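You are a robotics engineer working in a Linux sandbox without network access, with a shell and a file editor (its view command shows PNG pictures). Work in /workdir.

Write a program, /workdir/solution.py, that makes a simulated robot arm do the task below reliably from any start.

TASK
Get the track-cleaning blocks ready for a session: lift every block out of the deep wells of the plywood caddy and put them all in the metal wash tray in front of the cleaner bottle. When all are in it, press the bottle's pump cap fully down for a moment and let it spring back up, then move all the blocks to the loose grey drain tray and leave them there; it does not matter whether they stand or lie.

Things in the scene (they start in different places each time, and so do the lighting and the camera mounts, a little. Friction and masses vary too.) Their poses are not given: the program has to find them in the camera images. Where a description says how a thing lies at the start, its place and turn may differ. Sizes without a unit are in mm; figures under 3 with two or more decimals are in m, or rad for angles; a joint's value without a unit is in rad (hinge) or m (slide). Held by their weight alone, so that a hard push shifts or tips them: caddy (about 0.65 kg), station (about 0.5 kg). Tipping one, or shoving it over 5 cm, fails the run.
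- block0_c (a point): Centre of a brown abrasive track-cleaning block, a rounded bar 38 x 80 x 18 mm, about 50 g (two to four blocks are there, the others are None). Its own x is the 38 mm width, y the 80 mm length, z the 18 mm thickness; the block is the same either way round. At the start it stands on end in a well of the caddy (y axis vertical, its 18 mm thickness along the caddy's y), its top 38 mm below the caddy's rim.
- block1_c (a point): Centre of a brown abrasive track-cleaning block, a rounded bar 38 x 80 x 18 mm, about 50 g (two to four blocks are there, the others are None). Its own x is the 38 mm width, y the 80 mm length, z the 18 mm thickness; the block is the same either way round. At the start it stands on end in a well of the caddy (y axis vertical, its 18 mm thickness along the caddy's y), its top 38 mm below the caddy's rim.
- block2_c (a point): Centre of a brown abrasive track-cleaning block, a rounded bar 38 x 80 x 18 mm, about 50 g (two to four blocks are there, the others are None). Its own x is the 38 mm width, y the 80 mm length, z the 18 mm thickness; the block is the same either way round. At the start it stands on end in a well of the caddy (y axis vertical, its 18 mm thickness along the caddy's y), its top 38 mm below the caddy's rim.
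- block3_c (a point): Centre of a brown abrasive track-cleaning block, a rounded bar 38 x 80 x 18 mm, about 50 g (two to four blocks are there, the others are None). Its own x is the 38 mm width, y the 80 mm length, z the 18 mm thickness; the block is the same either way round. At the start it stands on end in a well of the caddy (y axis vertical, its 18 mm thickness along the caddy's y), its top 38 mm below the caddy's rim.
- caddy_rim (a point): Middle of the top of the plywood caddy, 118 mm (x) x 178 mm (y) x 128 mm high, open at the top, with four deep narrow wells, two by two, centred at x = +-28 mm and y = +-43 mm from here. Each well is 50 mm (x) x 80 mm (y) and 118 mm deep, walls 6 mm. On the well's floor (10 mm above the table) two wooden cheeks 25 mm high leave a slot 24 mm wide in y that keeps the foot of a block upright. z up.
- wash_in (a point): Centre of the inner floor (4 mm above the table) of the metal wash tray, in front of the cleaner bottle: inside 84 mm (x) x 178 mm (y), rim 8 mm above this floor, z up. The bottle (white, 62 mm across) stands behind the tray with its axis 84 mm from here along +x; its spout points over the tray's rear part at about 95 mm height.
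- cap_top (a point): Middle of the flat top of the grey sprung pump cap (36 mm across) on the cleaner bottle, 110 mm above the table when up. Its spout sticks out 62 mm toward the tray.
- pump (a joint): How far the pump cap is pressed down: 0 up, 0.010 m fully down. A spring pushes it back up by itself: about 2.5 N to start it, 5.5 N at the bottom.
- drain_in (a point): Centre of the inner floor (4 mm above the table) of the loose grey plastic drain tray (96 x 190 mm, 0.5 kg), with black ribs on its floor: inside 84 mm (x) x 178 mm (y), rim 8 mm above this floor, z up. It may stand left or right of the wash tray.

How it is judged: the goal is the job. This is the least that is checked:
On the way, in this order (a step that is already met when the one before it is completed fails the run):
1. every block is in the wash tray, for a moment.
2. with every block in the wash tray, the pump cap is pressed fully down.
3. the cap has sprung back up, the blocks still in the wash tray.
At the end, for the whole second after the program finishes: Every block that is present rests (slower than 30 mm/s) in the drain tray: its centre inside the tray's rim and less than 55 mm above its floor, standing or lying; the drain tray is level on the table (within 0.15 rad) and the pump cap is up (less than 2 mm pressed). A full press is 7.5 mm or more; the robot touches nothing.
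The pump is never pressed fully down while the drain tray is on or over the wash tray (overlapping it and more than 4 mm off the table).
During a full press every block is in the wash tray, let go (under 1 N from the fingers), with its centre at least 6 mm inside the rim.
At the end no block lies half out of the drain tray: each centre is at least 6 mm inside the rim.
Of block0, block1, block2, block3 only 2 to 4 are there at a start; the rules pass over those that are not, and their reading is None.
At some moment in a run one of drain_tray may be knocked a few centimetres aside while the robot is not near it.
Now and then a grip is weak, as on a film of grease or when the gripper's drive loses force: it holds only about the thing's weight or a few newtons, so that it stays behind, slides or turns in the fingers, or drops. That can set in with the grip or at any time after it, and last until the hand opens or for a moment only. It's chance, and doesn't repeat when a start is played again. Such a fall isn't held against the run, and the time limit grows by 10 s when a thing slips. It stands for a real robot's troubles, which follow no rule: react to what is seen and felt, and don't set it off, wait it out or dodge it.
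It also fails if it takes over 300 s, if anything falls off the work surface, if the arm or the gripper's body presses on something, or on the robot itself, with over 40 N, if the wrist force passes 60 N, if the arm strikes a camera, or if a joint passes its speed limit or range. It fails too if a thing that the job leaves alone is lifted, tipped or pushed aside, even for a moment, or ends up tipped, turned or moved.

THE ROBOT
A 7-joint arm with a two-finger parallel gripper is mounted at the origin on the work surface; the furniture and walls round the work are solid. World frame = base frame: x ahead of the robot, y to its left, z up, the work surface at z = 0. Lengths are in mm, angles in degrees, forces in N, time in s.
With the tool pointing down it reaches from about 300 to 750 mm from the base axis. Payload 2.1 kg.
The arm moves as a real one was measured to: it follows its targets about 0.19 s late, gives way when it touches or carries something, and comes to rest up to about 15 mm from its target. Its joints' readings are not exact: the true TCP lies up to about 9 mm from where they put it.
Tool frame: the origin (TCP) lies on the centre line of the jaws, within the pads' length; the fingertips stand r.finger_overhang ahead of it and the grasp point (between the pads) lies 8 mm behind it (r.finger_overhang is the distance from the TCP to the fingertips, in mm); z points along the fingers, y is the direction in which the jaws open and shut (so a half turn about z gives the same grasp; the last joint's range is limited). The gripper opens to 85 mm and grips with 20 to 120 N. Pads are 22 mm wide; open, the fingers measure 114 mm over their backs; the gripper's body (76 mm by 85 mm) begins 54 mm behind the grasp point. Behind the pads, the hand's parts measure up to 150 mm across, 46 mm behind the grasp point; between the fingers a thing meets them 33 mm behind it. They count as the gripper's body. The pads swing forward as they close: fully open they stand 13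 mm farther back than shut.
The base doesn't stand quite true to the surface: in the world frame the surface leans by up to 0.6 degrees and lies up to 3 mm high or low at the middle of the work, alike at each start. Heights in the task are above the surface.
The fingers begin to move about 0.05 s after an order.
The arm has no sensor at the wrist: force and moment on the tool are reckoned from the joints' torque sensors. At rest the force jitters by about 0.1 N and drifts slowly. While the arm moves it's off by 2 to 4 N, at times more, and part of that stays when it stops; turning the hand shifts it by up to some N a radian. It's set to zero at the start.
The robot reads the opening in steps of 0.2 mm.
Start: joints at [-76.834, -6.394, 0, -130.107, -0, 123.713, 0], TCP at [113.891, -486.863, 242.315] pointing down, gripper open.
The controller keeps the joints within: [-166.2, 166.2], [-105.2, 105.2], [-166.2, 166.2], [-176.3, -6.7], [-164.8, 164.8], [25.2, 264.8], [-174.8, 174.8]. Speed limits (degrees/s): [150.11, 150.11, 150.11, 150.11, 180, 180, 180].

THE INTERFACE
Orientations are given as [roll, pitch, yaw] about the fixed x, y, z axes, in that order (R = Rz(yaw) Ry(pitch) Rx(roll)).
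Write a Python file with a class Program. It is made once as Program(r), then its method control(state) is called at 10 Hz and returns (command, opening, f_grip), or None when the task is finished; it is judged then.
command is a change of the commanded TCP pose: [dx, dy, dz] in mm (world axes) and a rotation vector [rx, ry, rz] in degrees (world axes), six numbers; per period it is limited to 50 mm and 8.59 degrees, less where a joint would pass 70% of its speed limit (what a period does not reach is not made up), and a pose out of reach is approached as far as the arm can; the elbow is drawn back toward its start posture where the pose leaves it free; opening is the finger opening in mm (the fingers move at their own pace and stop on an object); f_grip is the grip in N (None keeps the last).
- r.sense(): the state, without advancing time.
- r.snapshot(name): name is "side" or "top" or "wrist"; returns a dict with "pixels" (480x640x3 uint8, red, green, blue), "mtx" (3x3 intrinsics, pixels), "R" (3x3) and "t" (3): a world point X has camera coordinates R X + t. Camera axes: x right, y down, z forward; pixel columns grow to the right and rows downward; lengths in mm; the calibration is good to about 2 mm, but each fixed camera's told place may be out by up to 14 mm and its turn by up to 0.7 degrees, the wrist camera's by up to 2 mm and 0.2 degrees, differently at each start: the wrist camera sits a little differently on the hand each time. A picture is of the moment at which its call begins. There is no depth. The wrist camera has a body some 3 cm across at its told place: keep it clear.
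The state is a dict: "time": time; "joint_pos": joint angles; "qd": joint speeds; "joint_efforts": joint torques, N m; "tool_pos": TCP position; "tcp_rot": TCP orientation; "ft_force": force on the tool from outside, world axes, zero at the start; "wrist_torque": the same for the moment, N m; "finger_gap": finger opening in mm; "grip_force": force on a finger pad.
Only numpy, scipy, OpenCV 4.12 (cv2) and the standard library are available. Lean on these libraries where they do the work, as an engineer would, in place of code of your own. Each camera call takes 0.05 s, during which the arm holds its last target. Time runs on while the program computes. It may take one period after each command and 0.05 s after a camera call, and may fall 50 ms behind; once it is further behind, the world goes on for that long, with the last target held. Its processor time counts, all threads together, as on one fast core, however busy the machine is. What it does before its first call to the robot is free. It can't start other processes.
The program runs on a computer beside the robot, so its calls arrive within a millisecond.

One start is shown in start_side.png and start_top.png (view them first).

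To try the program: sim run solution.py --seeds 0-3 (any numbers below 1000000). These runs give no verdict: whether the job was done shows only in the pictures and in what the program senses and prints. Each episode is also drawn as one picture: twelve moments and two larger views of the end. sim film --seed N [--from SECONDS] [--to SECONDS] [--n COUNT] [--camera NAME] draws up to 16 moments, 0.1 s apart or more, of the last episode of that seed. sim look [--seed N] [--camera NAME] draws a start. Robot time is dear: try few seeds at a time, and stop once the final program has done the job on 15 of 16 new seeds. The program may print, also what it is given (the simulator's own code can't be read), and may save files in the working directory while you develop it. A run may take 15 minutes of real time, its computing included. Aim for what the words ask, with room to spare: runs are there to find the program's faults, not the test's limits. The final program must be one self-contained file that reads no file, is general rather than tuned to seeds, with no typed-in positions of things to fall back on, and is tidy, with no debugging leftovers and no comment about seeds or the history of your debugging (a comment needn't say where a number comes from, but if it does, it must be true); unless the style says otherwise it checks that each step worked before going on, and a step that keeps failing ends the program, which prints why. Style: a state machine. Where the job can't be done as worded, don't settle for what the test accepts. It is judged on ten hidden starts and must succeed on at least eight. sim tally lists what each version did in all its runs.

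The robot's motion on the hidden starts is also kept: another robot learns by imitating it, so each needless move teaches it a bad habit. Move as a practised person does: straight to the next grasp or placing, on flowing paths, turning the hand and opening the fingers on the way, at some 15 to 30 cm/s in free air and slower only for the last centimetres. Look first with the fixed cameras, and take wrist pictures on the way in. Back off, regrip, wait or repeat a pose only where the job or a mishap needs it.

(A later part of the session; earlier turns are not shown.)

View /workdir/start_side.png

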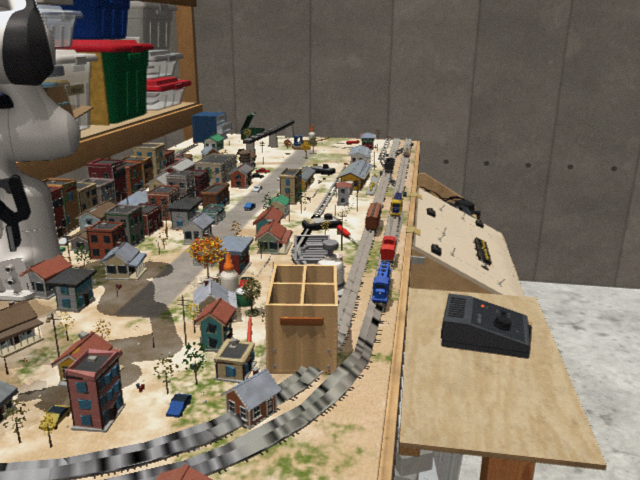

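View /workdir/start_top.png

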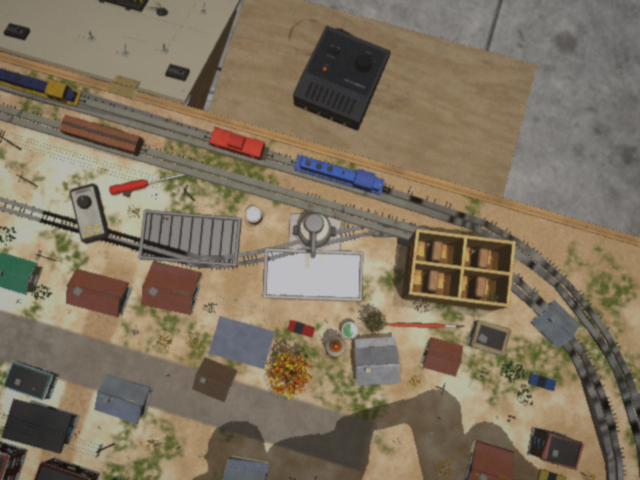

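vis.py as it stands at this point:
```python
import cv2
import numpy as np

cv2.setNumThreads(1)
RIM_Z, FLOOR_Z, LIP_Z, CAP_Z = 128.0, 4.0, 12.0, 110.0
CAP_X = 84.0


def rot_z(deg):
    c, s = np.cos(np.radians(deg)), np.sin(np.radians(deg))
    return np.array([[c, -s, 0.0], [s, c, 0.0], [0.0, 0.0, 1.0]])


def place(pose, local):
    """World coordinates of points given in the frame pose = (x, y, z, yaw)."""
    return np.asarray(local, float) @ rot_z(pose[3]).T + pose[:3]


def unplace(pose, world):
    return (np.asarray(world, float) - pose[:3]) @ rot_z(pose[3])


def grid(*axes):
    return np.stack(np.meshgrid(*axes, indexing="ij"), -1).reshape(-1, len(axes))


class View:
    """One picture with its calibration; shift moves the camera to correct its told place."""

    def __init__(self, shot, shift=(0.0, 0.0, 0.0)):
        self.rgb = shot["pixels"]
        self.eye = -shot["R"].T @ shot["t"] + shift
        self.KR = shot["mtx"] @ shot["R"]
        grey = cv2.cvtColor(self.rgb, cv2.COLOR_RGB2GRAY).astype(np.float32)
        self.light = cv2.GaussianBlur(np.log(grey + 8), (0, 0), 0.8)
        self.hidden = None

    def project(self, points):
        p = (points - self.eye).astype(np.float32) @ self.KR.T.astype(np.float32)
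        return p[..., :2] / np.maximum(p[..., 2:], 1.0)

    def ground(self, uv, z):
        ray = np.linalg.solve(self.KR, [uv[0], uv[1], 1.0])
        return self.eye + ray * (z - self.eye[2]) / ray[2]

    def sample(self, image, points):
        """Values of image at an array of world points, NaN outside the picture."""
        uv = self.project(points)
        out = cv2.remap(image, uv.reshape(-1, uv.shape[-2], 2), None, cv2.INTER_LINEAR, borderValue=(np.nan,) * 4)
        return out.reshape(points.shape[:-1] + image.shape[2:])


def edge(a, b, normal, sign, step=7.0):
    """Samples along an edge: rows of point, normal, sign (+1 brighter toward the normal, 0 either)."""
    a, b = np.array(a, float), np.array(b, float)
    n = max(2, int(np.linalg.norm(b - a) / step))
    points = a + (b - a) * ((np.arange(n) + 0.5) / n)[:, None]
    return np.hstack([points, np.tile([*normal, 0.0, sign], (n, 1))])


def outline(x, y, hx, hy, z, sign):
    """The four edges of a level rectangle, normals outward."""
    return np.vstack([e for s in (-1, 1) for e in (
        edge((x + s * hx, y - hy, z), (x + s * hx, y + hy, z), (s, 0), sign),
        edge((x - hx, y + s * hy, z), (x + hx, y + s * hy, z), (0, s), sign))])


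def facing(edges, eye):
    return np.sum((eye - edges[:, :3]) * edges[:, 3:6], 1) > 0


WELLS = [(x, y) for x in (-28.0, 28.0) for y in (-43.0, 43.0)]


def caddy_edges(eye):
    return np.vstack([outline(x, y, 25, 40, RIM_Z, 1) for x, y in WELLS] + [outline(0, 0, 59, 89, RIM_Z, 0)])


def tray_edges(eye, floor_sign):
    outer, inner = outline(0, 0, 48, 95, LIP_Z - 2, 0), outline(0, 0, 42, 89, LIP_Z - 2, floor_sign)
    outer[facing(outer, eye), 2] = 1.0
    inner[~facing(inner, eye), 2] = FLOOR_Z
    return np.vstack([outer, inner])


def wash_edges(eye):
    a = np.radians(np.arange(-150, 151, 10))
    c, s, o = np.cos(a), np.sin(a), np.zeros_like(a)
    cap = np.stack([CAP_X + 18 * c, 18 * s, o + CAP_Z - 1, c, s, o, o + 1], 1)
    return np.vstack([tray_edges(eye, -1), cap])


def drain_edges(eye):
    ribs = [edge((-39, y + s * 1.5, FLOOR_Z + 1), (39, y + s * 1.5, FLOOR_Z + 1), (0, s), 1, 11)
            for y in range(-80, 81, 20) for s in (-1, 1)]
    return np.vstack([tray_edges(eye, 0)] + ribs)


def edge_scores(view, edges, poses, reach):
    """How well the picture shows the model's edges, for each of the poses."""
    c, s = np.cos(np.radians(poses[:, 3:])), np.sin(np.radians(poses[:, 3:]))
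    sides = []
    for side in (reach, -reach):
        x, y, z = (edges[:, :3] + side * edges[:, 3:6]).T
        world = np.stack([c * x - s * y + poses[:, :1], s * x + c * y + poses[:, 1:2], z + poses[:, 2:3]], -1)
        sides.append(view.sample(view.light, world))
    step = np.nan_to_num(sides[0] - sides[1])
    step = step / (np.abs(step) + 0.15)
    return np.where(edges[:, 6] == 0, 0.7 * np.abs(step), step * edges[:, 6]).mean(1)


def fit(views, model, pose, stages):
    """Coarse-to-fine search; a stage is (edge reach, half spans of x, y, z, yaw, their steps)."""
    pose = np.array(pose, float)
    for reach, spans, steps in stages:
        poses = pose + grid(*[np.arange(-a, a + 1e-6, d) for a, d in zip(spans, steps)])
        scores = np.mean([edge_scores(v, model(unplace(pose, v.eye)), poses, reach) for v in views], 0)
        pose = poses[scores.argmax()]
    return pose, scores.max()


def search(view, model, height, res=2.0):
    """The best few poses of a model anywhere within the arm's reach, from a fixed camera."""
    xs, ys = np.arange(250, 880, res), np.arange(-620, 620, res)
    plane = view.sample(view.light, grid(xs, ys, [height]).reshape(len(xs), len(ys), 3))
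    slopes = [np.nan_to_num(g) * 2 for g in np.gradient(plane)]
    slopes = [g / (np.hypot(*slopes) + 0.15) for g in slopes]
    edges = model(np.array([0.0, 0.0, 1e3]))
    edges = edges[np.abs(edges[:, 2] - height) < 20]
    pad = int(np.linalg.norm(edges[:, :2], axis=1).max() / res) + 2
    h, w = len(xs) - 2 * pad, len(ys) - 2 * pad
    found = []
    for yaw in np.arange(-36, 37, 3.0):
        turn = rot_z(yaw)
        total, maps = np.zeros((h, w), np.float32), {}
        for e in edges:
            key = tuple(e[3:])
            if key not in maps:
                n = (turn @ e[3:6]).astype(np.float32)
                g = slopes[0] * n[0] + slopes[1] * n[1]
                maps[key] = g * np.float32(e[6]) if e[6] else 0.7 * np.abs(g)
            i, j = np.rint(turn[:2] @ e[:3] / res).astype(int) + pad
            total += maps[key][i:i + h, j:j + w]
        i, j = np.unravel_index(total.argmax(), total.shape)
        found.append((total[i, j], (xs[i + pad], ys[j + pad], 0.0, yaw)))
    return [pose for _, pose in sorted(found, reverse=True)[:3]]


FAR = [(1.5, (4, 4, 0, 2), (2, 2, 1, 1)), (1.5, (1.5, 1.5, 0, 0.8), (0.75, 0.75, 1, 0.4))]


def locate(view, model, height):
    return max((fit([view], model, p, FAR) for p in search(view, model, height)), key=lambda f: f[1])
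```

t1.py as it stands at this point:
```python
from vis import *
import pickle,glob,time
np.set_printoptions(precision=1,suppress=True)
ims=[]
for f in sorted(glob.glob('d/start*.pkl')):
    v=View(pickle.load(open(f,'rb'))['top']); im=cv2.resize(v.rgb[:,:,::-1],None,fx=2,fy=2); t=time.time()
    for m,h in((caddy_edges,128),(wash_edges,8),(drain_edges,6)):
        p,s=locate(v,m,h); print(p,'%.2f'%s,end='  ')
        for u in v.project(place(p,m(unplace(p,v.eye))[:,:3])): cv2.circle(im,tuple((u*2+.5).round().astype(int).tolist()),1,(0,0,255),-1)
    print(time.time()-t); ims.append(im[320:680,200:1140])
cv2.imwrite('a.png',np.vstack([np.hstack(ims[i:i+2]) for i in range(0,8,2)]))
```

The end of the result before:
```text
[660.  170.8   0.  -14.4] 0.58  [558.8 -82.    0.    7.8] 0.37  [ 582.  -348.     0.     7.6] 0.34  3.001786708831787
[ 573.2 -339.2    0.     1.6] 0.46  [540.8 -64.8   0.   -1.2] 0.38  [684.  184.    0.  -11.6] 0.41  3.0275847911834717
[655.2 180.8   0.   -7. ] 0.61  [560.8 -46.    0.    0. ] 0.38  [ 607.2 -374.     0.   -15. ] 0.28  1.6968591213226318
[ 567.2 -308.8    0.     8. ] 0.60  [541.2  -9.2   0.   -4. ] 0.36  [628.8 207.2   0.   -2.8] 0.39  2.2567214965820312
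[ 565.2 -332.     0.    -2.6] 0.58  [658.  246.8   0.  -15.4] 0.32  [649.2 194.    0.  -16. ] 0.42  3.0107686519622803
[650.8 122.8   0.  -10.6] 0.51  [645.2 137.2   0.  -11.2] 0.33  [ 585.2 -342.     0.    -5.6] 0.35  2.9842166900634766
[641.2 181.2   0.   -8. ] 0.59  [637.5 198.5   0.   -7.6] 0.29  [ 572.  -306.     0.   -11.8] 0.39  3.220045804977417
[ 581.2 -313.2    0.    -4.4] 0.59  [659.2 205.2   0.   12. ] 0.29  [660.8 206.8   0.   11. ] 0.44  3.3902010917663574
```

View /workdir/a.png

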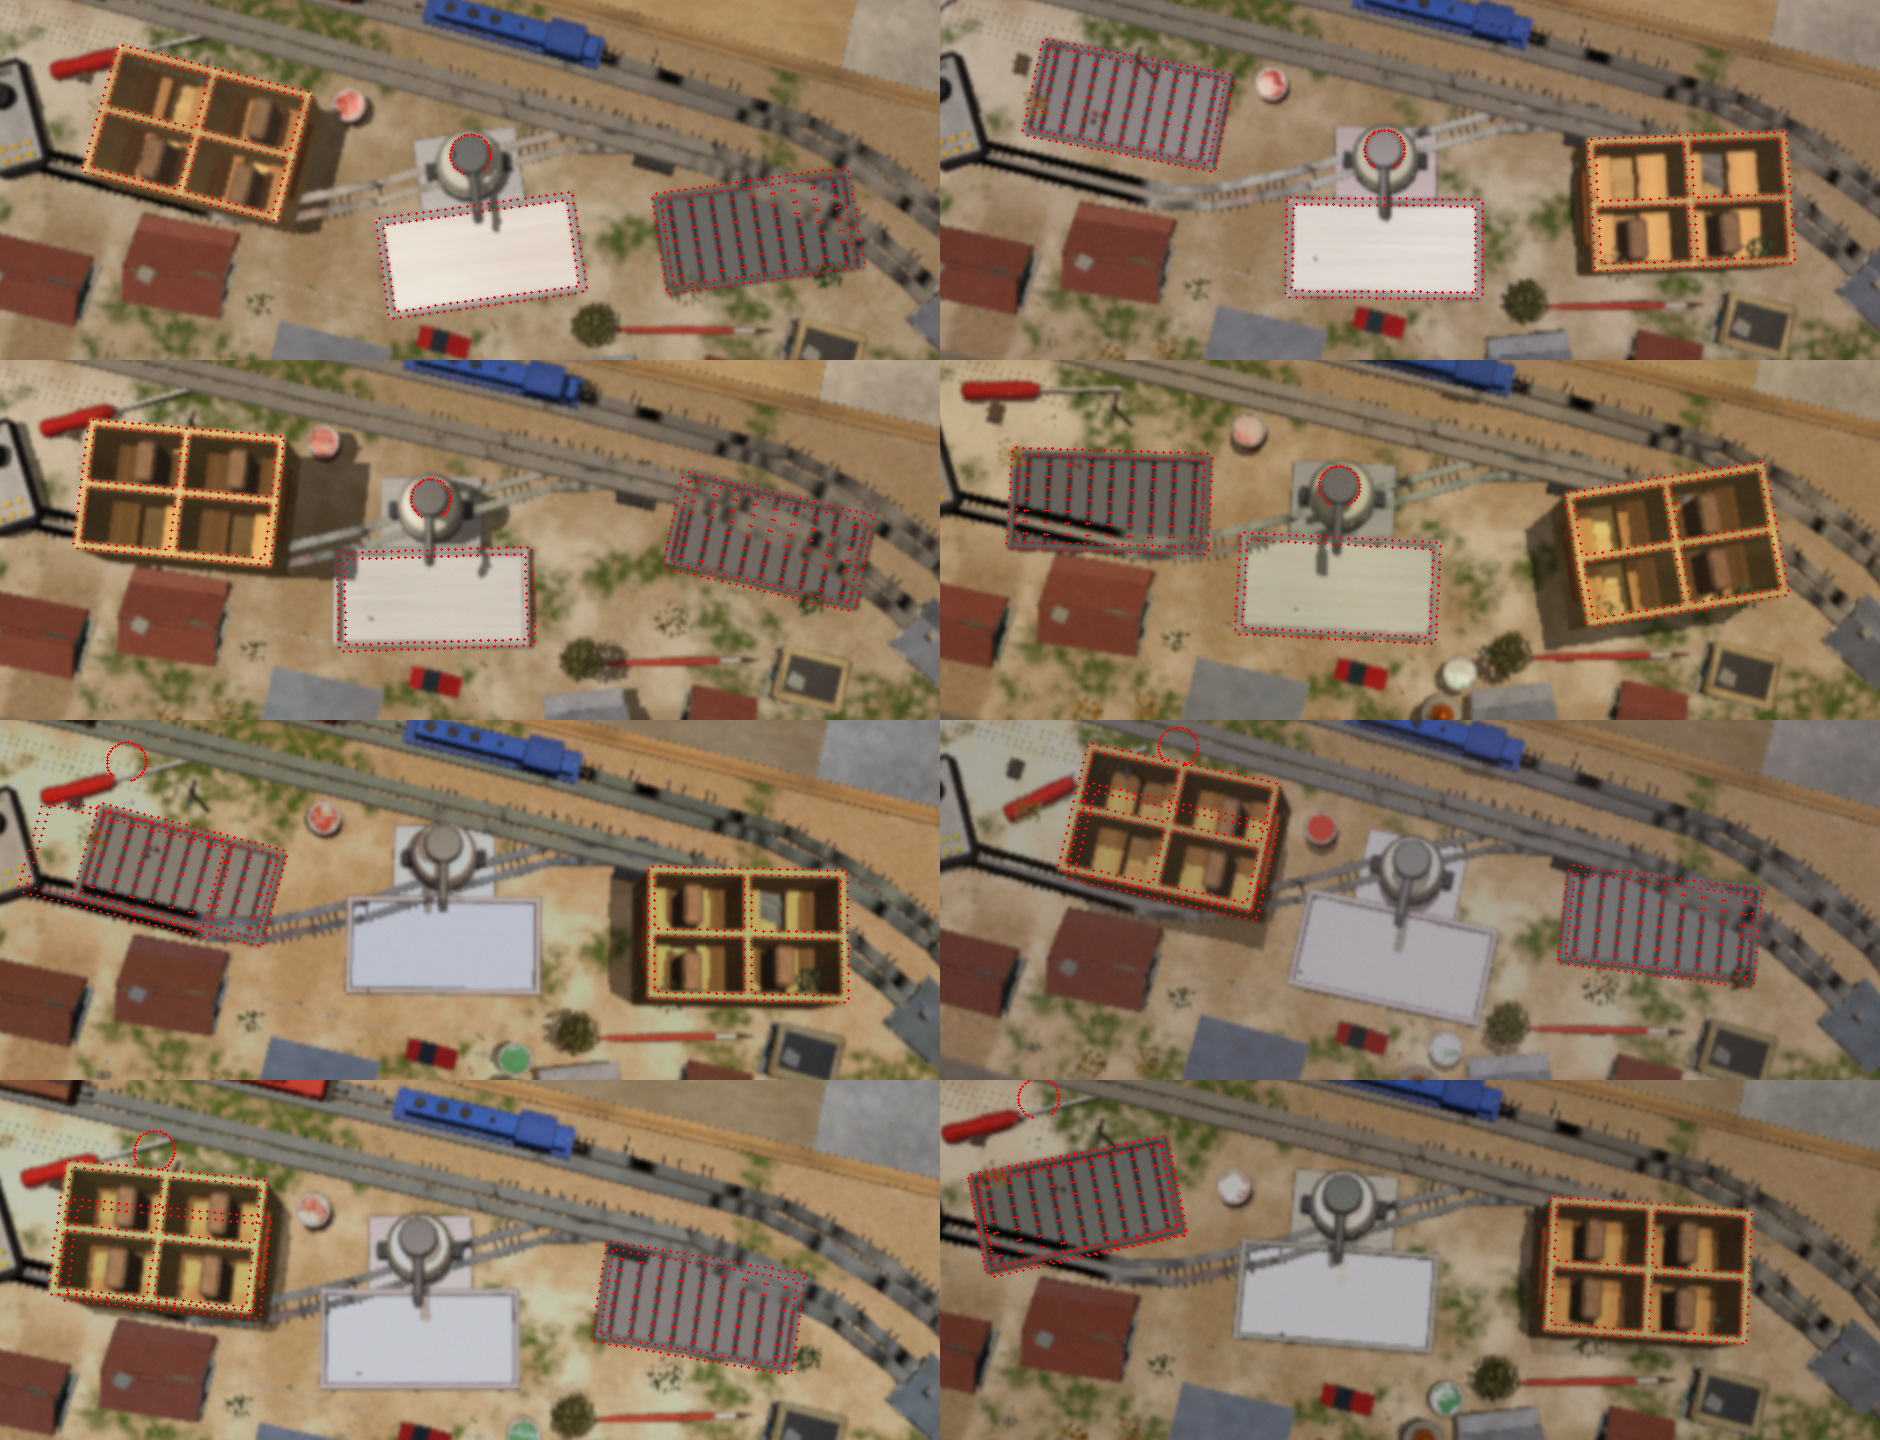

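```bash
cd /workdir; python3 - <<'E'
s=open('vis.py').read()
s=s.replace('''        grey = cv2.cvtColor(self.rgb, cv2.COLOR_RGB2GRAY).astype(np.float32)
        self.light = cv2.GaussianBlur(np.log(grey + 8), (0, 0), 0.8)
''','''        self.log = cv2.GaussianBlur(cv2.LUT(self.rgb, LOG), (0, 0), 0.8)
        self.light = np.ascontiguousarray(self.log[..., 1])
''')
s=s.replace("CAP_X = 84.0\n","CAP_X = 84.0\nLOG = np.log(np.arange(256, dtype=np.float32) + 8)\nBRIGHTER, DARKER, EITHER, FLAT = (1, 0), (-1, 0), (0, 0.7), (0, -1.5)\n")
s=s.replace("0.0, sign]","0.0, *sign]").replace("RIM_Z, 1)","RIM_Z, BRIGHTER)").replace("RIM_Z, 0)","RIM_Z, EITHER)").replace("LIP_Z - 2, 0)","LIP_Z - 2, EITHER)")
s=s.replace("o, o + 1], 1)","o, o + 1, o], 1)").replace("tray_edges(eye, -1), cap]","tray_edges(eye, DARKER), cap, outline(-5, 0, 22, 70, FLOOR_Z, FLAT)[::2]]")
s=s.replace("(0, s), 1, 11)","(0, s), BRIGHTER, 11)").replace("tray_edges(eye, 0)","tray_edges(eye, EITHER)")
s=s.replace("np.where(edges[:, 6] == 0, 0.7 * np.abs(step), step * edges[:, 6]).mean(1)","(step @ edges[:, 6] + np.abs(step) @ edges[:, 7]) / len(edges)")
a=s.index("def search");b=s.index("FAR =")
s=s[:a]+'''def search(view, model, height, res=2.0):
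    """The best few poses of a model anywhere within the arm's reach, from a fixed camera."""
    xs, ys = np.arange(280, 860, res), np.arange(-600, 600, res)
    plane = view.sample(view.light, grid(xs, ys, [height]).reshape(len(xs), len(ys), 3))
    gx, gy = [np.nan_to_num(g) * 2 for g in np.gradient(plane)]
    gx, gy = [g / (np.sqrt(gx * gx + gy * gy) + 0.15) for g in (gx, gy)]
    edges = model(np.array([0.0, 0.0, 1e3]))
    edges = edges[np.abs(edges[:, 2] - height) < 20][::2]
    pad = int(np.linalg.norm(edges[:, :2], axis=1).max() / res) + 2
    h, w = len(xs) - 2 * pad, len(ys) - 2 * pad
    found = []
    for yaw in np.arange(-36, 37, 3.0):
        turn = rot_z(yaw)
        total, maps = np.zeros((h, w), np.int16), {}
        cells = np.rint(edges[:, :3] @ turn[:2].T / res).astype(int) + pad
        for (i, j), kind in zip(cells, map(tuple, edges[:, 3:])):
            if kind not in maps:
                nx, ny, _ = turn @ kind[:3]
                g = cv2.addWeighted(gx, nx, gy, ny, 0)
                maps[kind] = cv2.addWeighted(g, 100 * kind[3], np.abs(g), 100 * kind[4], 0, dtype=cv2.CV_16S)
            total += maps[kind][i:i + h, j:j + w]
        i, j = np.unravel_index(total.argmax(), total.shape)
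        found.append((total[i, j], (xs[i + pad], ys[j + pad], 0.0, yaw)))
    return [pose for _, pose in sorted(found, reverse=True)[:4]]


'''+s[b:]
open('vis.py','w').write(s)
E
export OMP_NUM_THREADS=1 OPENBLAS_NUM_THREADS=1; python3 t1.py; python3 -m cProfile -s tottime t1.py | sed -n 9,24p
```

```text
[660.  170.8   0.  -14.4] 0.58  [558.8 -82.    0.    7.8] 0.33  [ 578.5 -348.8    0.     7.6] 0.34  0.9214942455291748
[ 573.2 -339.2    0.     1.6] 0.46  [540.8 -64.8   0.   -1.2] 0.34  [684. 184.   0. -12.] 0.41  1.4961142539978027
[655.2 180.8   0.   -7. ] 0.62  [560.8 -46.    0.    0. ] 0.33  [ 607.2 -374.     0.   -15. ] 0.28  1.4766910076141357
[ 567.2 -308.8    0.     8. ] 0.60  [541.2  -9.2   0.   -4. ] 0.31  [626.  208.    0.   -4.4] 0.38  1.5169861316680908
[ 565.2 -332.     0.    -2.6] 0.60  [588. 276.   0. -16.] 0.25  [649.2 194.    0.  -16. ] 0.43  1.636570692062378
[650.8 122.8   0.  -10.6] 0.51  [544.  -81.2   0.  -10.4] 0.27  [ 585.2 -342.     0.    -5.6] 0.35  1.3801653385162354
[641.2 181.2   0.   -7.6] 0.61  [549.2 -42.    0.   -1.6] 0.25  [ 573.5 -306.8    0.   -11.8] 0.39  1.4759514331817627
[ 581.2 -313.2    0.    -4.4] 0.61  [568.8 -39.2   0.   -5. ] 0.32  [660.8 206.8   0.   11. ] 0.44  1.3305811882019043
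         393753 function calls (387546 primitive calls) in 11.858 seconds

   Ordered by: internal time

   ncalls  tottime  percall  cumtime  percall filename:lineno(function)
       24    4.336    0.181    8.753    0.365 vis.py:124(search)
    10400    3.663    0.000    3.663    0.000 {addWeighted}
      432    0.894    0.002    0.998    0.002 vis.py:40(project)
      192    0.419    0.002    1.570    0.008 vis.py:101(edge_scores)
      680    0.267    0.000    0.270    0.000 shape_base.py:380(stack)
      408    0.250    0.001    0.250    0.001 {remap}
        1    0.182    0.182    0.182    0.182 {imwrite}
     4640    0.147    0.000    0.441    0.000 vis.py:55(edge)
     7200    0.118    0.000    0.118    0.000 {method 'astype' of 'numpy.ndarray' objects}
      240    0.075    0.000    0.138    0.001 _type_check_impl.py:373(nan_to_num)
        8    0.071    0.009    0.071    0.009 {resize}
```

```bash
cd /workdir; cat > solution.py <<'E'
"""Moves the track-cleaning blocks from the caddy to the wash tray, pumps, and moves them to the drain tray."""
import cv2
import numpy as np
from scipy.spatial.transform import Rotation

cv2.setNumThreads(1)

RIM_Z, FLOOR_Z, LIP_Z, CAP_Z, CAP_X = 128.0, 4.0, 12.0, 110.0, 84.0
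WELLS = [(x, y) for x in (-28.0, 28.0) for y in (-43.0, 43.0)]
LOG = np.log(np.arange(256, dtype=np.float32) + 8)
BRIGHTER, DARKER, EITHER = (1, 0), (-1, 0), (0, 0.7)
E
python3 - <<'E'
s=open('/workdir/vis.py').read()
s=s[s.index("def rot_z"):s.index("def search")]
s=s.replace(", outline(-5, 0, 22, 70, FLOOR_Z, FLAT)[::2]","")
s+='''def polish(views, model, pose, z_weight=0.3):
    """Robust least squares on the offsets of the nearest picture edges from the model's."""
    start, pose = np.array(pose, float), np.array(pose, float)
    for window in (3.0, 2.0, 1.5):
        along = np.arange(-window - 0.5, window + 0.6, 0.25)
        rows, offsets, weights = [], [], []
        for view in views:
            edges = model(unplace(pose, view.eye))
            p, n = place(pose, edges[:, :3]), edges[:, 3:6] @ rot_z(pose[3]).T
            profile = view.sample(view.light, p[:, None] + n[:, None] * along[:, None])
            step = profile[:, 4:] - profile[:, :-4]
            step = np.nan_to_num(step * edges[:, 6:7] + np.abs(step) * edges[:, 7:8])
            arm, ray = p - pose[:3], p - view.eye
            rows.append(np.column_stack([n[:, :2], -np.sum(n * ray, 1) / ray[:, 2], np.radians(np.cross(arm, n)[:, 2])]))
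            offsets.append(along[2:-2][step.argmax(1)])
            weights.append(np.clip(step.max(1) / 0.12, 0, 1) ** 2)
        J, d, w = np.vstack(rows), np.concatenate(offsets), np.concatenate(weights)
        prior = np.diag([0.05, 0.05, z_weight, 0.5])
        change = np.zeros(4)
        for _ in range(4):
            Jw = J.T * (w / (1 + ((d - J @ change) / (0.4 * window)) ** 2))
            change = np.linalg.solve(Jw @ J + prior, Jw @ d + prior @ (start - pose))
        pose += change
    return pose, np.mean([edge_scores(v, model(unplace(pose, v.eye)), pose[None], 1.2)[0] for v in views])


def search(view, model, height, xs, ys):
    """The best few poses of a model within a 2 mm grid on the table, from a fixed camera."""
    plane = view.sample(view.light, grid(xs, ys, [height]).reshape(len(xs), len(ys), 3))
    gx, gy = [np.nan_to_num(g) * 2 for g in np.gradient(plane)]
    norm = np.sqrt(gx * gx + gy * gy) + 0.15
    gx, gy = gx / norm, gy / norm
    edges = model(np.array([0.0, 0.0, 1e3]))
    edges = edges[np.abs(edges[:, 2] - height) < 20][::2]
    pad = int(np.linalg.norm(edges[:, :2], axis=1).max() / 2) + 2
    h, w = len(xs) - 2 * pad, len(ys) - 2 * pad
    found = []
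    for yaw in np.arange(-32, 33, 4.0):
        turn = rot_z(yaw)
        total, maps = np.zeros((h, w), np.int16), {}
        cells = np.rint(edges[:, :3] @ turn[:2].T / 2).astype(int) + pad
        for (i, j), kind in zip(cells, map(tuple, edges[:, 3:])):
            if kind not in maps:
                nx, ny, _ = turn @ kind[:3]
                g = cv2.addWeighted(gx, 100 * nx, gy, 100 * ny, 0, dtype=cv2.CV_16S)
                maps[kind] = g * int(kind[3]) if kind[3] else np.abs(g) * 7 // 10
            total += maps[kind][i:i + h, j:j + w]
        i, j = np.unravel_index(total.argmax(), total.shape)
        found.append((total[i, j], (xs[i + pad], ys[j + pad], 0.0, yaw)))
    return [pose for _, pose in sorted(found, reverse=True)[:3]]


FAR = [(1.5, (4, 4, 0, 2), (2, 2, 1, 1)), (1.5, (1.5, 1.5, 0, 0.8), (0.75, 0.75, 1, 0.4))]
REACH_X, REACH_Y = np.arange(280.0, 860, 2), np.arange(-600.0, 600, 2)


def locate(view, model, height, xs=REACH_X, ys=REACH_Y):
    return max((fit([view], model, p, FAR) for p in search(view, model, height, xs, ys)), key=lambda f: f[1])


def locate_wash(view):
    """The wash tray's floor is the palest smooth patch of its size."""
    points = grid(REACH_X, REACH_Y, [FLOOR_Z]).reshape(len(REACH_X), len(REACH_Y), 3)
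    blue = np.nan_to_num(view.sample(view.log, points)[..., 2])
    mean = cv2.blur(blue, (70, 26))
    spread = np.sqrt(np.maximum(cv2.blur(blue * blue, (70, 26)) - mean * mean, 0))
    x, y, _ = points[np.unravel_index((mean - 1.5 * spread)[:-45].argmax(), (len(REACH_X) - 45, len(REACH_Y)))]
    around = np.arange(-140.0, 140, 2)
    return locate(view, wash_edges, 8, x + around, y + around)


def hand_boxes(gap):
    """The hand as boxes (half x, y from, y to, height from, height to) above its fingertips."""
    g = gap / 2
    pairs = [(11, g, g + 8, 0, 18), (13.5, g, g + 15, 18, 38), (20, 0, g + 33, 38, 58)]
    boxes = pairs + [(hx, -b, -a, lo, hi) for hx, a, b, lo, hi in pairs]
    wide = max(g + 33, 68)
    return boxes + [(20, -wide, wide, 58, 100), (38, -43, 43, 71, 200)]


def arch(start, rise, goal, descent, height):
    """Straight up, over in a curve that is drawn toward height, and straight down."""
    a, b = start + [0, 0, rise], goal + [0, 0, descent]
    u = np.linspace(0, 1, 60)[:, None]
    curve = ((1 - u) ** 3 * a + 3 * (1 - u) ** 2 * u * [*a[:2], max(height, a[2])]
             + 3 * (1 - u) * u ** 2 * [*b[:2], max(height, b[2])] + u ** 3 * b)
    return np.vstack([np.linspace(start, a, 30, endpoint=False), curve, np.linspace(b, goal, 31)[1:]])


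class Program:
    def __init__(self, r):
        self.r = r
        self.now = r.sense()
        self.tip = r.finger_overhang
        self.ref = np.array([*self.now["tool_pos"], self.now["tcp_rot"][2]])
        self.sent = np.array([*self.ref[:3], 0, 0, self.ref[3]])
        self.bias = np.zeros(6)
        self.trail = [(self.now["time"], self.ref.copy())]
        self.dt = 0.1
        self.opening, self.force = 85.0, 60.0
        self.machine = self.run()

    def control(self, state):
        self.dt = float(np.clip(state["time"] - self.now["time"], 0.1, 0.15))
        self.now = state
        return next(self.machine, None)

    def tick(self, trim=(1, 1, 1)):
        times, refs = zip(*self.trail)
        due = np.array([np.interp(self.now["time"] - 0.3, times, column) for column in np.transpose(refs)])
        wanted = Rotation.from_euler("xyz", [180, 0, due[3]], degrees=True)
        turn = (wanted * Rotation.from_euler("xyz", self.now["tcp_rot"], degrees=True).inv()).as_rotvec(degrees=True)
        self.error = due[:3] - self.now["tool_pos"]
        self.bias += np.array([*(0.25 * self.error * trim), *(0.15 * turn)])
        self.bias = np.clip(self.bias, [-25] * 3 + [-4] * 3, [25] * 3 + [4] * 3)
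        self.trail = self.trail[-8:] + [(self.r.sense()["time"], self.ref.copy())]
        step = np.array([*self.ref[:3], 0, 0, self.ref[3]]) + self.bias - self.sent
        step /= max(1, np.linalg.norm(step[:3]) / 49, np.linalg.norm(step[3:]) / 8.4)
        self.sent += step
        return step, self.opening, self.force

    def wait(self, n, trim=(1, 1, 1)):
        for _ in range(n):
            yield self.tick(trim)

    def follow(self, path, yaw, end_speed=0.0, aim=None, watch=None, start_speed=280):
        s = np.r_[0, np.cumsum(np.linalg.norm(np.diff(path, axis=0), axis=1))] + np.arange(len(path)) * 1e-6
        goal, yaw0 = np.array([*path[-1], yaw]), self.ref[3]
        done, speed, nudge = 0.0, 0.0, np.zeros(4)
        a, b = s[30], s[-31]
        while done < s[-1]:
            left = s[-1] - done
            if watch and watch(np.linalg.norm(self.now["tool_pos"][:2] - goal[:2]), left):
                return False
            speed = min(280, speed + 700 * self.dt, np.sqrt(end_speed ** 2 + 2 * 330 * max(left - 0.05 * speed, 1)))
            if done < a:
                speed = min(speed, start_speed)
            done += speed * self.dt
            u = np.clip((done - a) / (0.85 * (b - a)), 0, 1)
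            u = u * u * (3 - 2 * u)
            if aim:
                nudge += 0.6 * (aim() - goal - nudge)
            self.ref = np.array([*(np.interp(done, s, c) for c in path.T), yaw0 + (yaw - yaw0) * u]) + nudge * u
            yield self.tick()
        return True

    def wrist(self):
        view = View(self.r.snapshot("wrist"))
        turn = Rotation.from_euler("xyz", self.now["tcp_rot"], degrees=True).as_matrix()
        mask = np.zeros(view.light.shape, np.uint8)
        for hx, a, b, lo, hi in hand_boxes(self.now["finger_gap"])[:-1]:
            corners = grid([-hx - 2, hx + 2], [a - 2, b + 2], [self.tip - lo + 2, self.tip - hi]) @ turn.T
            cv2.fillConvexPoly(mask, cv2.convexHull(view.project(corners + self.now["tool_pos"]).astype(np.int32)), 1)
        view.light[mask > 0] = np.nan
        view.log[mask > 0] = np.nan
        return view

    def tracker(self, name, model):
        views, last = [], [-1.0]

        def watch(distance, left):
            low = self.now["tool_pos"][2] < (175 if name == "caddy" else 140)
            if distance > (110 if name == "caddy" else 130) or low or self.now["time"] - last[0] < 0.3:
                return
            last[0] = self.now["time"]
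            views.append(self.wrist())
            pose = self.pose[name]
            if name not in self.seen:
                pose, _ = fit(views[-1:], model, pose, [(2.0, (30, 30, 0, 0), (2, 2, 1, 1))])
            pose, score = polish(views[-3:], model, pose)
            print("%.1f" % self.now["time"], name, pose.round(1), "%.2f" % score)
            if name not in self.seen:
                for other in self.pose:
                    if other != name and other not in self.seen:
                        self.pose[other][:3] += (pose - self.pose[name])[:3]
            self.seen.add(name)
            self.pose[name] = pose
        return watch

    def at(self, name, x, y, z):
        pose = self.pose[name]
        return np.array([*place(pose, [x, y, z + self.tip]), pose[3]])

    def go(self, aim, rise, descent, height, watch=None, end_speed=0.0, start_speed=280):
        goal = aim()
        return (yield from self.follow(arch(self.ref[:3], rise, goal[:3], descent, height), goal[3], end_speed, aim, watch, start_speed))

    def lower(self, aim, lowest, speed, limit):
        base = self.now["ft_force"][2]
        while self.now["tool_pos"][2] > lowest and self.now["ft_force"][2] - base < limit:
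            self.ref[[0, 1, 3]] = aim()[[0, 1, 3]]
            self.ref[2] -= speed * self.dt
            yield self.tick((1, 1, 0))
        print("%.1f" % self.now["time"], "lowered", (self.now["tool_pos"] - aim()[:3]).round(1), (self.now["ft_force"][2] - base).round(1), (self.ref[2]-self.now["tool_pos"][2]).round(1))
        self.ref[2] = self.now["tool_pos"][2]

    def run(self):
        top = View(self.r.snapshot("top"))
        self.pose = dict(caddy=locate(top, caddy_edges, RIM_Z)[0], wash=locate_wash(top)[0], drain=locate(top, drain_edges, 6)[0])
        print(self.pose)
        self.seen = set()
        slots = [-66, -22, 22, 66]
        rise = 0
        for (x, y), slot in zip(WELLS, slots):
            self.opening = 28
            aim = lambda: self.at("caddy", x, y, 100)
            yield from self.go(aim, rise, 70, 290 if rise == 0 else 220, self.tracker("caddy", caddy_edges), 40)
            yield from self.lower(aim, aim()[2] - 35, 25, 8)
            self.opening = 0
            yield from self.wait(4, (1, 1, 0))
            self.r.snapshot("wrist")
            print("gap", self.now["finger_gap"], self.now["ft_force"].round(1))
            aim = lambda: self.at("wash", -8, slot, 90)
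            yield from self.go(aim, 128, 80, 250, self.tracker("wash", wash_edges), 40)
            yield from self.lower(aim, aim()[2] - 30, 30, 4)
            self.opening = 28
            yield from self.wait(2, (1, 1, 0))
            rise = 30
        self.opening = 0
        aim = lambda: self.at("wash", CAP_X, 0, 118)
        yield from self.go(aim, 30, 10, 170, None, 40)
        yield from self.lower(aim, aim()[2] - 30, 25, 13)
        yield from self.wait(3, (1, 1, 0))
        rise = 20
        for slot, to in zip(slots, (-60, -20, 30, 70)):
            self.opening = 30
            aim = lambda: self.at("wash", -8, slot, 62)
            yield from self.go(aim, rise, 50, 190, self.tracker("wash", wash_edges))
            yield from self.wait(2)
            self.opening = 0
            yield from self.wait(3)
            self.r.snapshot("top")
            aim = lambda: self.at("drain", 0, to, 78)
            yield from self.go(aim, 90, 80, 220, self.tracker("drain", drain_edges), 40)
            yield from self.lower(aim, aim()[2] - 30, 30, 4)
            self.opening = 28
            yield from self.wait(2, (1, 1, 0))
            rise = 40
        yield from self.go(lambda: self.at("drain", 0, 0, 200), 40, 0, 200)
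        yield from self.wait(3)
        self.r.snapshot("wrist")
'''
open('/workdir/solution.py','a').write("\n\n"+s)
E
cat > mk.py <<'E'
# builds dev.py: the solution plus a recorder (and optional fault injection from inject.py)
import sys
s=open('/workdir/solution.py').read()
s+='''

import pickle as _pk, glob as _gl, time as _tm
class _R:
    def __init__(s,r): s.r=r; s.finger_overhang=r.finger_overhang; s.pics=[]; s.owner=None
    def sense(s): return s.r.sense()
    def snapshot(s,n):
        st=s.r.sense(); p=s.r.snapshot(n); s.pics.append((n,st,p,{k:np.copy(v) for k,v in getattr(s.owner,'pose',{}).items()})); return p
_P=Program
class Program(_P):
    def __init__(s,r):
        s._r=_R(r); s._r.owner=s; s._log=[]; s._last=None; super().__init__(s._r)
    def hook(s,st,out): return out
    def control(s,st):
        try: out=super().control(st)
        except Exception:
            import traceback; print(traceback.format_exc()); out=None
        if out is not None: out=s.hook(st,out)
        nm=getattr(s,'state',None); nm=getattr(nm,'__name__',nm)
        s._log.append((st,s.ref.copy(),s.bias.copy(),s.opening,nm))
        if out is None:
            k=len(_gl.glob('/workdir/d/run*.pkl'))
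            s._r.snapshot('top'); s._r.snapshot('side')
            _pk.dump((s._log,s._r.pics),open('/workdir/d/run%03d.pkl'%k,'wb')); print('saved',k)
        return out
'''
if len(sys.argv)>1: s+=open(sys.argv[1]).read()
open('/workdir/dev.py','w').write(s)
E
sed -i 's/from vis/from solution/; s/p,s=locate(v,m,h)/p,s=locate(v,m,h) if m is not wash_edges else locate_wash(v)/' t1.py; export OMP_NUM_THREADS=1 OPENBLAS_NUM_THREADS=1; python3 t1.py; python3 mk.py; sim run dev.py --seeds 7
```

```text
[660.  170.8   0.  -14.4] 0.58  [558.8 -82.    0.    7.8] 0.38  [ 582.  -348.     0.     7.6] 0.33  0.770233154296875
[ 573.2 -339.2    0.     1.6] 0.46  [540.8 -64.8   0.   -1.2] 0.39  [684. 184.   0. -12.] 0.41  0.7769455909729004
[655.2 180.8   0.   -7. ] 0.62  [560.8 -46.    0.    0. ] 0.38  [ 607.2 -374.     0.   -15. ] 0.28  0.7318804264068604
[ 567.2 -308.8    0.     8. ] 0.60  [541.2  -9.2   0.   -4. ] 0.36  [628.5 207.2   0.   -3.2] 0.39  0.765608549118042
[ 565.2 -332.     0.    -2.6] 0.60  [570.8 -58.8   0.   -2.4] 0.27  [649.2 194.    0.  -16. ] 0.43  0.7839679718017578
[650.8 122.8   0.  -10.4] 0.51  [544.  -81.2   0.  -10.4] 0.31  [ 585.2 -342.     0.    -5.6] 0.35  0.7376079559326172
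[641.2 181.2   0.   -7.6] 0.61  [549.2 -42.    0.   -1.6] 0.29  [ 572. -306.    0.  -12.] 0.39  0.6415054798126221
[ 581.2 -313.2    0.    -4.4] 0.61  [568.8 -39.2   0.   -5. ] 0.36  [660.8 206.8   0.   11. ] 0.44  0.7934737205505371
seed 7: stopped at 31.97 s: the arm or the gripper's body pressed on something with over 40 N (gripper body on block1_c0) (31.97 s, 0.12 s of it while the program computed)
  peaks (forces smoothed over 0.04 s; joint_speed as a share of its limit): {'wrist_N': 51.52, 'joint_speed': 0.32}
  printed:
    {'caddy': array([ 581.25, -313.25,    0.  ,   -4.4 ]), 'wash': array([568.75, -39.25,   0.  ,  -5.  ]), 'drain': array([660.75, 206.75,   0.  ,  11.  ])}
    1.8 caddy [ 573.9 -323.4   -1.1   -4. ] 0.16
    2.1 caddy [ 574.7 -322.7   -2.4   -4.1] 0.18
    4.0 lowered [  4.4  -3.  -11.5] 9.6 -20.9
    gap 15.732 [-1.  -0.2  1.6]
    5.6 wash [563.6 -56.4  -0.8  -3.1] 0.23
    6.0 wash [565.2 -54.9  -3.4  -2.8] 0.21
    6.3 wash [566.5 -54.1  -6.1  -2.9] 0.19
    7.3 lowered [ 2.6  0.6 -6.6] 5.9 -13.9
    8.3 caddy [ 577.  -321.1    1.6   -5.1] 0.20
    8.6 caddy [ 575.8 -321.1    2.6   -5.7] 0.21
    10.3 lowered [  4.3  -0.4 -18. ] 8.6 -9.5
    gap 15.732 [-0.9  2.4  2.7]
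    11.8 wash [567.5 -53.9  -7.2  -2.6] 0.27
    12.2 wash [568.6 -52.1 -10.5  -3. ] 0.21
    12.9 lowered [-6.  -3.1 -3. ] 24.1 -3.0
    14.4 caddy [ 574.7 -322.5    2.9   -5.1] 0.41
    14.8 caddy [ 573.9 -322.4    2.8   -4.9] 0.36
    16.5 lowered [  2.4  -1.7 -16.3] 9.1 -16.2
    gap 15.732 [-1.2  0.2  0.8]
    18.5 wash [570.  -49.9 -15.4  -4.9] 0.33
    18.8 wash [570.8 -49.9 -15.9  -5. ] 0.25
    19.2 wash [570.9 -49.9 -16.   -5.1] 0.19
    19.7 lowered [-3.  -3.7  3. ] 4.5 -11.9
    21.1 caddy [ 576.2 -321.5    3.3   -5.2] 0.32
    21.5 caddy [ 575.5 -321.8    2.7   -5.5] 0.30
    23.2 lowered [  1.   -0.2 -17.5] 9.5 -15.0
    gap 15.732 [-2.7  1.  -1.1]
    25.1 wash [571.7 -48.8 -20.6  -5.6] 0.25
    25.4 wash [572.1 -48.1 -22.   -5.8] 0.17
    25.8 wash [571.8 -47.  -20.2  -6.1] 0.17
    26.3 lowered [-1.7 -3.4  6.6] 7.2 -15.9
    29.5 lowered [  4.9   3.  -17.3] 14.3 -27.7
    30.5 wash [572.5 -45.  -21.9  -5.6] 0.05
seed 7 drawn, picture: /workdir/pics/film_10_7.png
1 run
```

View /workdir/pics/film_10_7.png

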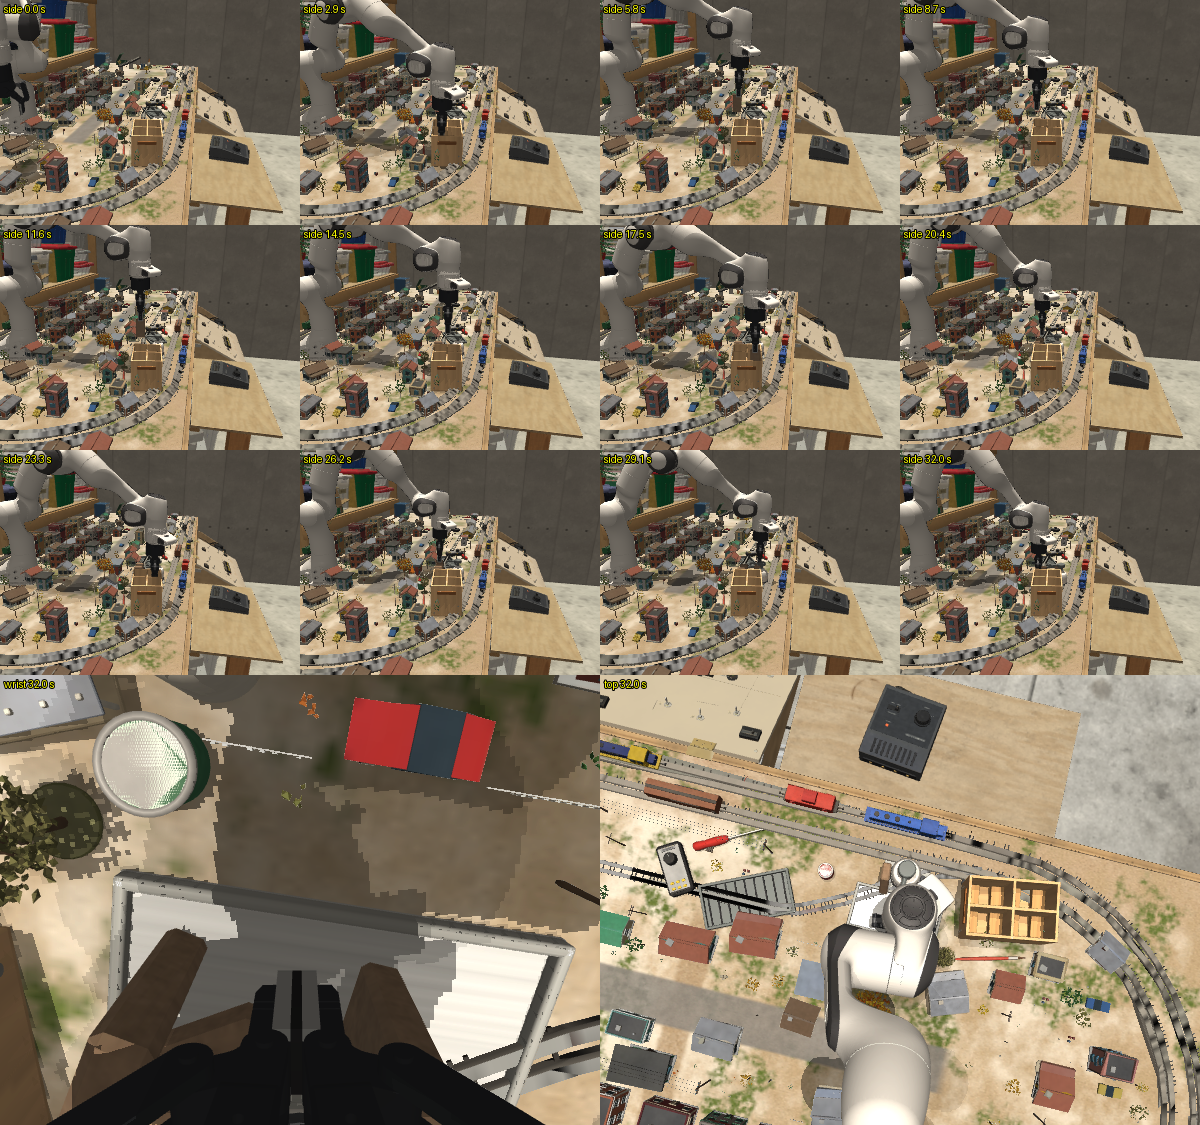

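```bash
cd /workdir; cat > mk.py <<'E'
# builds dev.py: the solution plus a recorder (and optional fault injection)
import sys
s=open('/workdir/solution.py').read()
s+='''

import pickle as _pk, glob as _gl, os as _os
class _R:
    def __init__(s,r):
        s.r=r; s.finger_overhang=r.finger_overhang; s.owner=None
        k=len(_gl.glob('/workdir/d/run*.pkl'))
        while True:
            try: s.f=open('/workdir/d/run%03d.pkl'%k,'xb'); break
            except FileExistsError: k+=1
        print('record',k)
    def sense(s): return s.r.sense()
    def put(s,x): _pk.dump(x,s.f); s.f.flush()
    def snapshot(s,n):
        st=s.r.sense(); p=s.r.snapshot(n)
        s.put(('pic',n,st,p,{k:np.copy(v) for k,v in getattr(s.owner,'pose',{}).items()},s.owner.nm())); return p
_P=Program
class Program(_P):
    def __init__(s,r):
        s._r=_R(r); s._r.owner=s; super().__init__(s._r)
    def nm(s):
        nm=getattr(s,'state',None); return getattr(nm,'__name__',nm)
    def hook(s,st,out): return out
    def control(s,st):
        try: out=super().control(st)
        except Exception:
            import traceback; print(traceback.format_exc()); out=None
        if out is not None: out=s.hook(st,out)
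        s._r.put(('log',st,s.ref.copy(),s.bias.copy(),s.opening,s.nm()))
        if out is None: s._r.snapshot('top')
        return out
'''
if len(sys.argv)>1: s+=open(sys.argv[1]).read()
open('/workdir/dev.py','w').write(s)
E
cat > ld.py <<'E'
import pickle,numpy as np,cv2
np.set_printoptions(precision=1,suppress=True,linewidth=220)
def load(k):
    f=open('/workdir/d/run%03d.pkl'%k,'rb');L=[];P=[]
    while True:
        try:x=pickle.load(f)
        except Exception:break
        (L if x[0]=='log' else P).append(x[1:])
    return L,P
def sheet(ims,n,name='a.png',f=1):
    ims=[cv2.resize(i,None,fx=f,fy=f,interpolation=cv2.INTER_AREA) for i in ims]
    ims+= [ims[0]*0]*(-len(ims)%n)
    cv2.imwrite(name,np.vstack([np.hstack(ims[i:i+n]) for i in range(0,len(ims),n)]))
E
cat > inj0.py <<'E'
def _h(s,st,out):
    if np.linalg.norm(st['ft_force'])>25: print('force stop',st['time']); return None
    return out
Program.hook=_h
E
sed -i 's/pose, score = polish(views\[-3:\], model, pose)/pose, score = polish(views[-3:], model, pose, 0.3 if name == "caddy" else 300)/' solution.py
python3 mk.py inj0.py; sim run dev.py --seeds 7;  sim run dev.py --seeds 6
```

```text
seed 7: ran (32.42 s, 0.12 s of it while the program computed)
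  peaks (forces smoothed over 0.04 s; joint_speed as a share of its limit): {'wrist_N': 26.53, 'joint_speed': 0.31}
  printed:
    record 0
    {'caddy': array([ 581.25, -313.25,    0.  ,   -4.4 ]), 'wash': array([568.75, -39.25,   0.  ,  -5.  ]), 'drain': array([660.75, 206.75,   0.  ,  11.  ])}
    1.8 caddy [ 574.  -323.2   -1.4   -3.9] 0.16
    2.1 caddy [ 574.7 -322.7   -2.4   -4.1] 0.17
    3.3 lowered [  4.   -2.5 -10.7] 8.6 -4.3
    gap 15.318 [-1.8  0.8  1. ]
    4.9 wash [561.9 -55.8  -1.4  -4.4] 0.24
    5.3 wash [561.5 -55.8  -1.4  -5.5] 0.17
    5.6 wash [562.  -55.9  -1.4  -5.9] 0.18
    6.6 lowered [ 1.6  1.3 -9.4] 6.4 -11.6
    7.6 caddy [ 577.5 -321.7    2.1   -4.6] 0.18
    7.9 caddy [ 576.5 -321.7    2.9   -5. ] 0.20
    9.5 lowered [  5.4  -1.1 -17.9] 9.4 -9.6
    gap 15.732 [-1.3  0.3  3.5]
    11.0 wash [562.6 -55.9  -1.4  -5.4] 0.27
    11.4 wash [562.9 -55.3  -1.4  -5.7] 0.19
    11.7 wash [563.1 -55.5  -1.4  -5.6] 0.17
    12.9 lowered [  2.7   0.5 -12. ] 7.0 -15.0
    14.4 caddy [ 575.4 -323.2    2.8   -4.3] 0.41
    14.7 caddy [ 574.7 -323.2    2.6   -4.3] 0.36
    16.4 lowered [  2.9  -2.  -15.8] 8.5 -14.2
    gap 15.732 [-1.4 -0.1 -0.8]
    18.3 wash [563.3 -55.8  -1.4  -5.5] 0.25
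    18.7 wash [563.4 -55.8  -1.4  -5.8] 0.18
    19.0 wash [563.6 -55.6  -1.4  -5.8] 0.14
    20.1 lowered [  3.2   0.8 -11.5] 6.0 -12.5
    21.5 caddy [ 576.8 -322.2    3.3   -4.5] 0.31
    21.8 caddy [ 576.1 -322.4    2.9   -4.8] 0.29
    23.4 lowered [  2.8  -1.5 -17.2] 9.0 -12.8
    gap 15.732 [-0.8  0.3  1.3]
    25.2 wash [564.4 -56.3  -1.4  -5.5] 0.21
    25.6 wash [564.6 -56.2  -1.4  -5.5] 0.15
    25.9 wash [564.9 -56.1  -1.4  -5.3] 0.16
    27.0 lowered [  2.6   1.  -12. ] 6.9 -12.0
    31.1 lowered [  3.9  -1.  -22.8] 13.2 -44.7
    force stop 31.0667
seed 7 drawn, picture: /workdir/pics/film_11_7.png
1 run
seed 6: ran (57.54 s, 0.09 s of it while the program computed)
  peaks (forces smoothed over 0.04 s; joint_speed as a share of its limit): {'wrist_N': 14.64, 'joint_speed': 0.35}
  printed:
    record 1
    {'caddy': array([650.75, 122.75,   0.  , -10.4 ]), 'wash': array([544.  , -81.25,   0.  , -10.4 ]), 'drain': array([ 585.25, -342.  ,    0.  ,   -5.6 ])}
    2.8 caddy [656.1 119.3  -1.1 -10.5] 0.18
    3.2 caddy [657.2 119.9  -2.9 -10.6] 0.24
    4.4 lowered [  3.6  -1.  -16. ] 8.1 -4.0
    gap 15.732 [-3.1 -1.1  1.7]
    6.1 wash [552.8 -87.7  -1.1 -10.9] 0.43
    6.4 wash [552.1 -87.3  -1.1 -10.7] 0.33
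    6.8 wash [550.9 -86.6  -1.1 -10.6] 0.28
    7.7 lowered [  0.3   2.4 -12.5] 10.0 -8.5
    9.3 caddy [657.5 119.6  -3.  -10.6] 0.28
    9.7 caddy [657.6 119.6  -2.7 -10.5] 0.21
    11.3 lowered [  2.1  -0.2 -16.6] 8.1 -13.4
    gap 0.0 [-2.8 -0.5  0.9]
    13.2 wash [553.3 -87.5  -1.1 -10.9] 0.41
    13.5 wash [552.7 -87.   -1.1 -10.9] 0.35
    13.9 wash [551.9 -86.2  -1.1 -10.8] 0.31
    15.4 lowered [  1.1   0.2 -31.4] 0.3 -7.6
    16.7 caddy [656.3 119.   -3.4 -10.5] 0.31
    17.1 caddy [656.6 118.8  -3.3 -10.7] 0.35
    18.6 lowered [  3.    0.6 -15.4] 8.8 -12.1
    gap 15.732 [-3.  -0.9  1.6]
    20.1 wash [553.5 -88.1  -1.1 -11.2] 0.38
    20.4 wash [553.2 -87.8  -1.1 -11.2] 0.33
    20.8 wash [552.8 -87.4  -1.1 -11. ] 0.29
    21.9 lowered [  3.2  -0.8 -12.7] 5.3 -14.3
    23.3 caddy [657.5 118.5  -2.6 -10.5] 0.38
    23.7 caddy [657.3 118.6  -1.8 -10.6] 0.38
    25.0 lowered [  2.8   0.5 -17.3] 8.8 -5.2
    gap 0.0 [-3.   0.8  1.4]
    26.7 wash [554.3 -87.8  -1.1 -11.1] 0.32
    27.0 wash [553.9 -87.3  -1.1 -11.1] 0.34
    27.4 wash [553.6 -87.4  -1.1 -11. ] 0.29
    29.0 lowered [  2.2   0.1 -32.4] 0.2 -9.6
    31.8 lowered [  6.   -0.2 -18.2] 13.2 -16.8
    32.7 wash [554.9 -90.2  -1.1 -12.6] 0.16
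    33.1 wash [554.9 -90.8  -1.1 -13.2] 0.26
    35.4 drain [ 578.9 -324.7   -1.1   -6. ] 0.42
    35.7 drain [ 577.2 -324.3   -1.1   -5.8] 0.43
    36.8 lowered [ 3.5 -3.6 -7.6] 4.0 -7.4
    38.1 wash [553.7 -91.6  -1.2 -13.1] 0.25
    38.4 wash [554.3 -90.5  -1.2 -13.3] 0.24
    40.7 drain [ 578.6 -324.3   -1.1   -5.4] 0.30
    41.1 drain [ 578.7 -324.1   -1.    -5.6] 0.33
    43.0 lowered [ -0.9   1.3 -32.6] 2.5 -9.4
    44.4 wash [554.8 -91.8  -1.2 -13.2] 0.29
    44.8 wash [555.1 -91.1  -1.2 -13.3] 0.26
    47.0 drain [ 579.7 -324.9   -1.    -5.4] 0.27
    47.3 drain [ 579.8 -324.5   -1.    -5.4] 0.30
    48.3 lowered [ 7.  -1.7  1.9] 4.9 -13.9
    49.6 wash [555.5 -92.1  -1.2 -13.2] 0.30
    49.9 wash [555.7 -92.   -1.2 -13.4] 0.24
    52.1 drain [ 580.7 -325.4   -1.    -5.2] 0.26
    52.5 drain [ 580.6 -324.9   -1.    -5. ] 0.29
    54.3 lowered [ -0.7   1.1 -30.1] 0.2 -8.9
seed 6 drawn, picture: /workdir/pics/film_12_6.png
1 run
```

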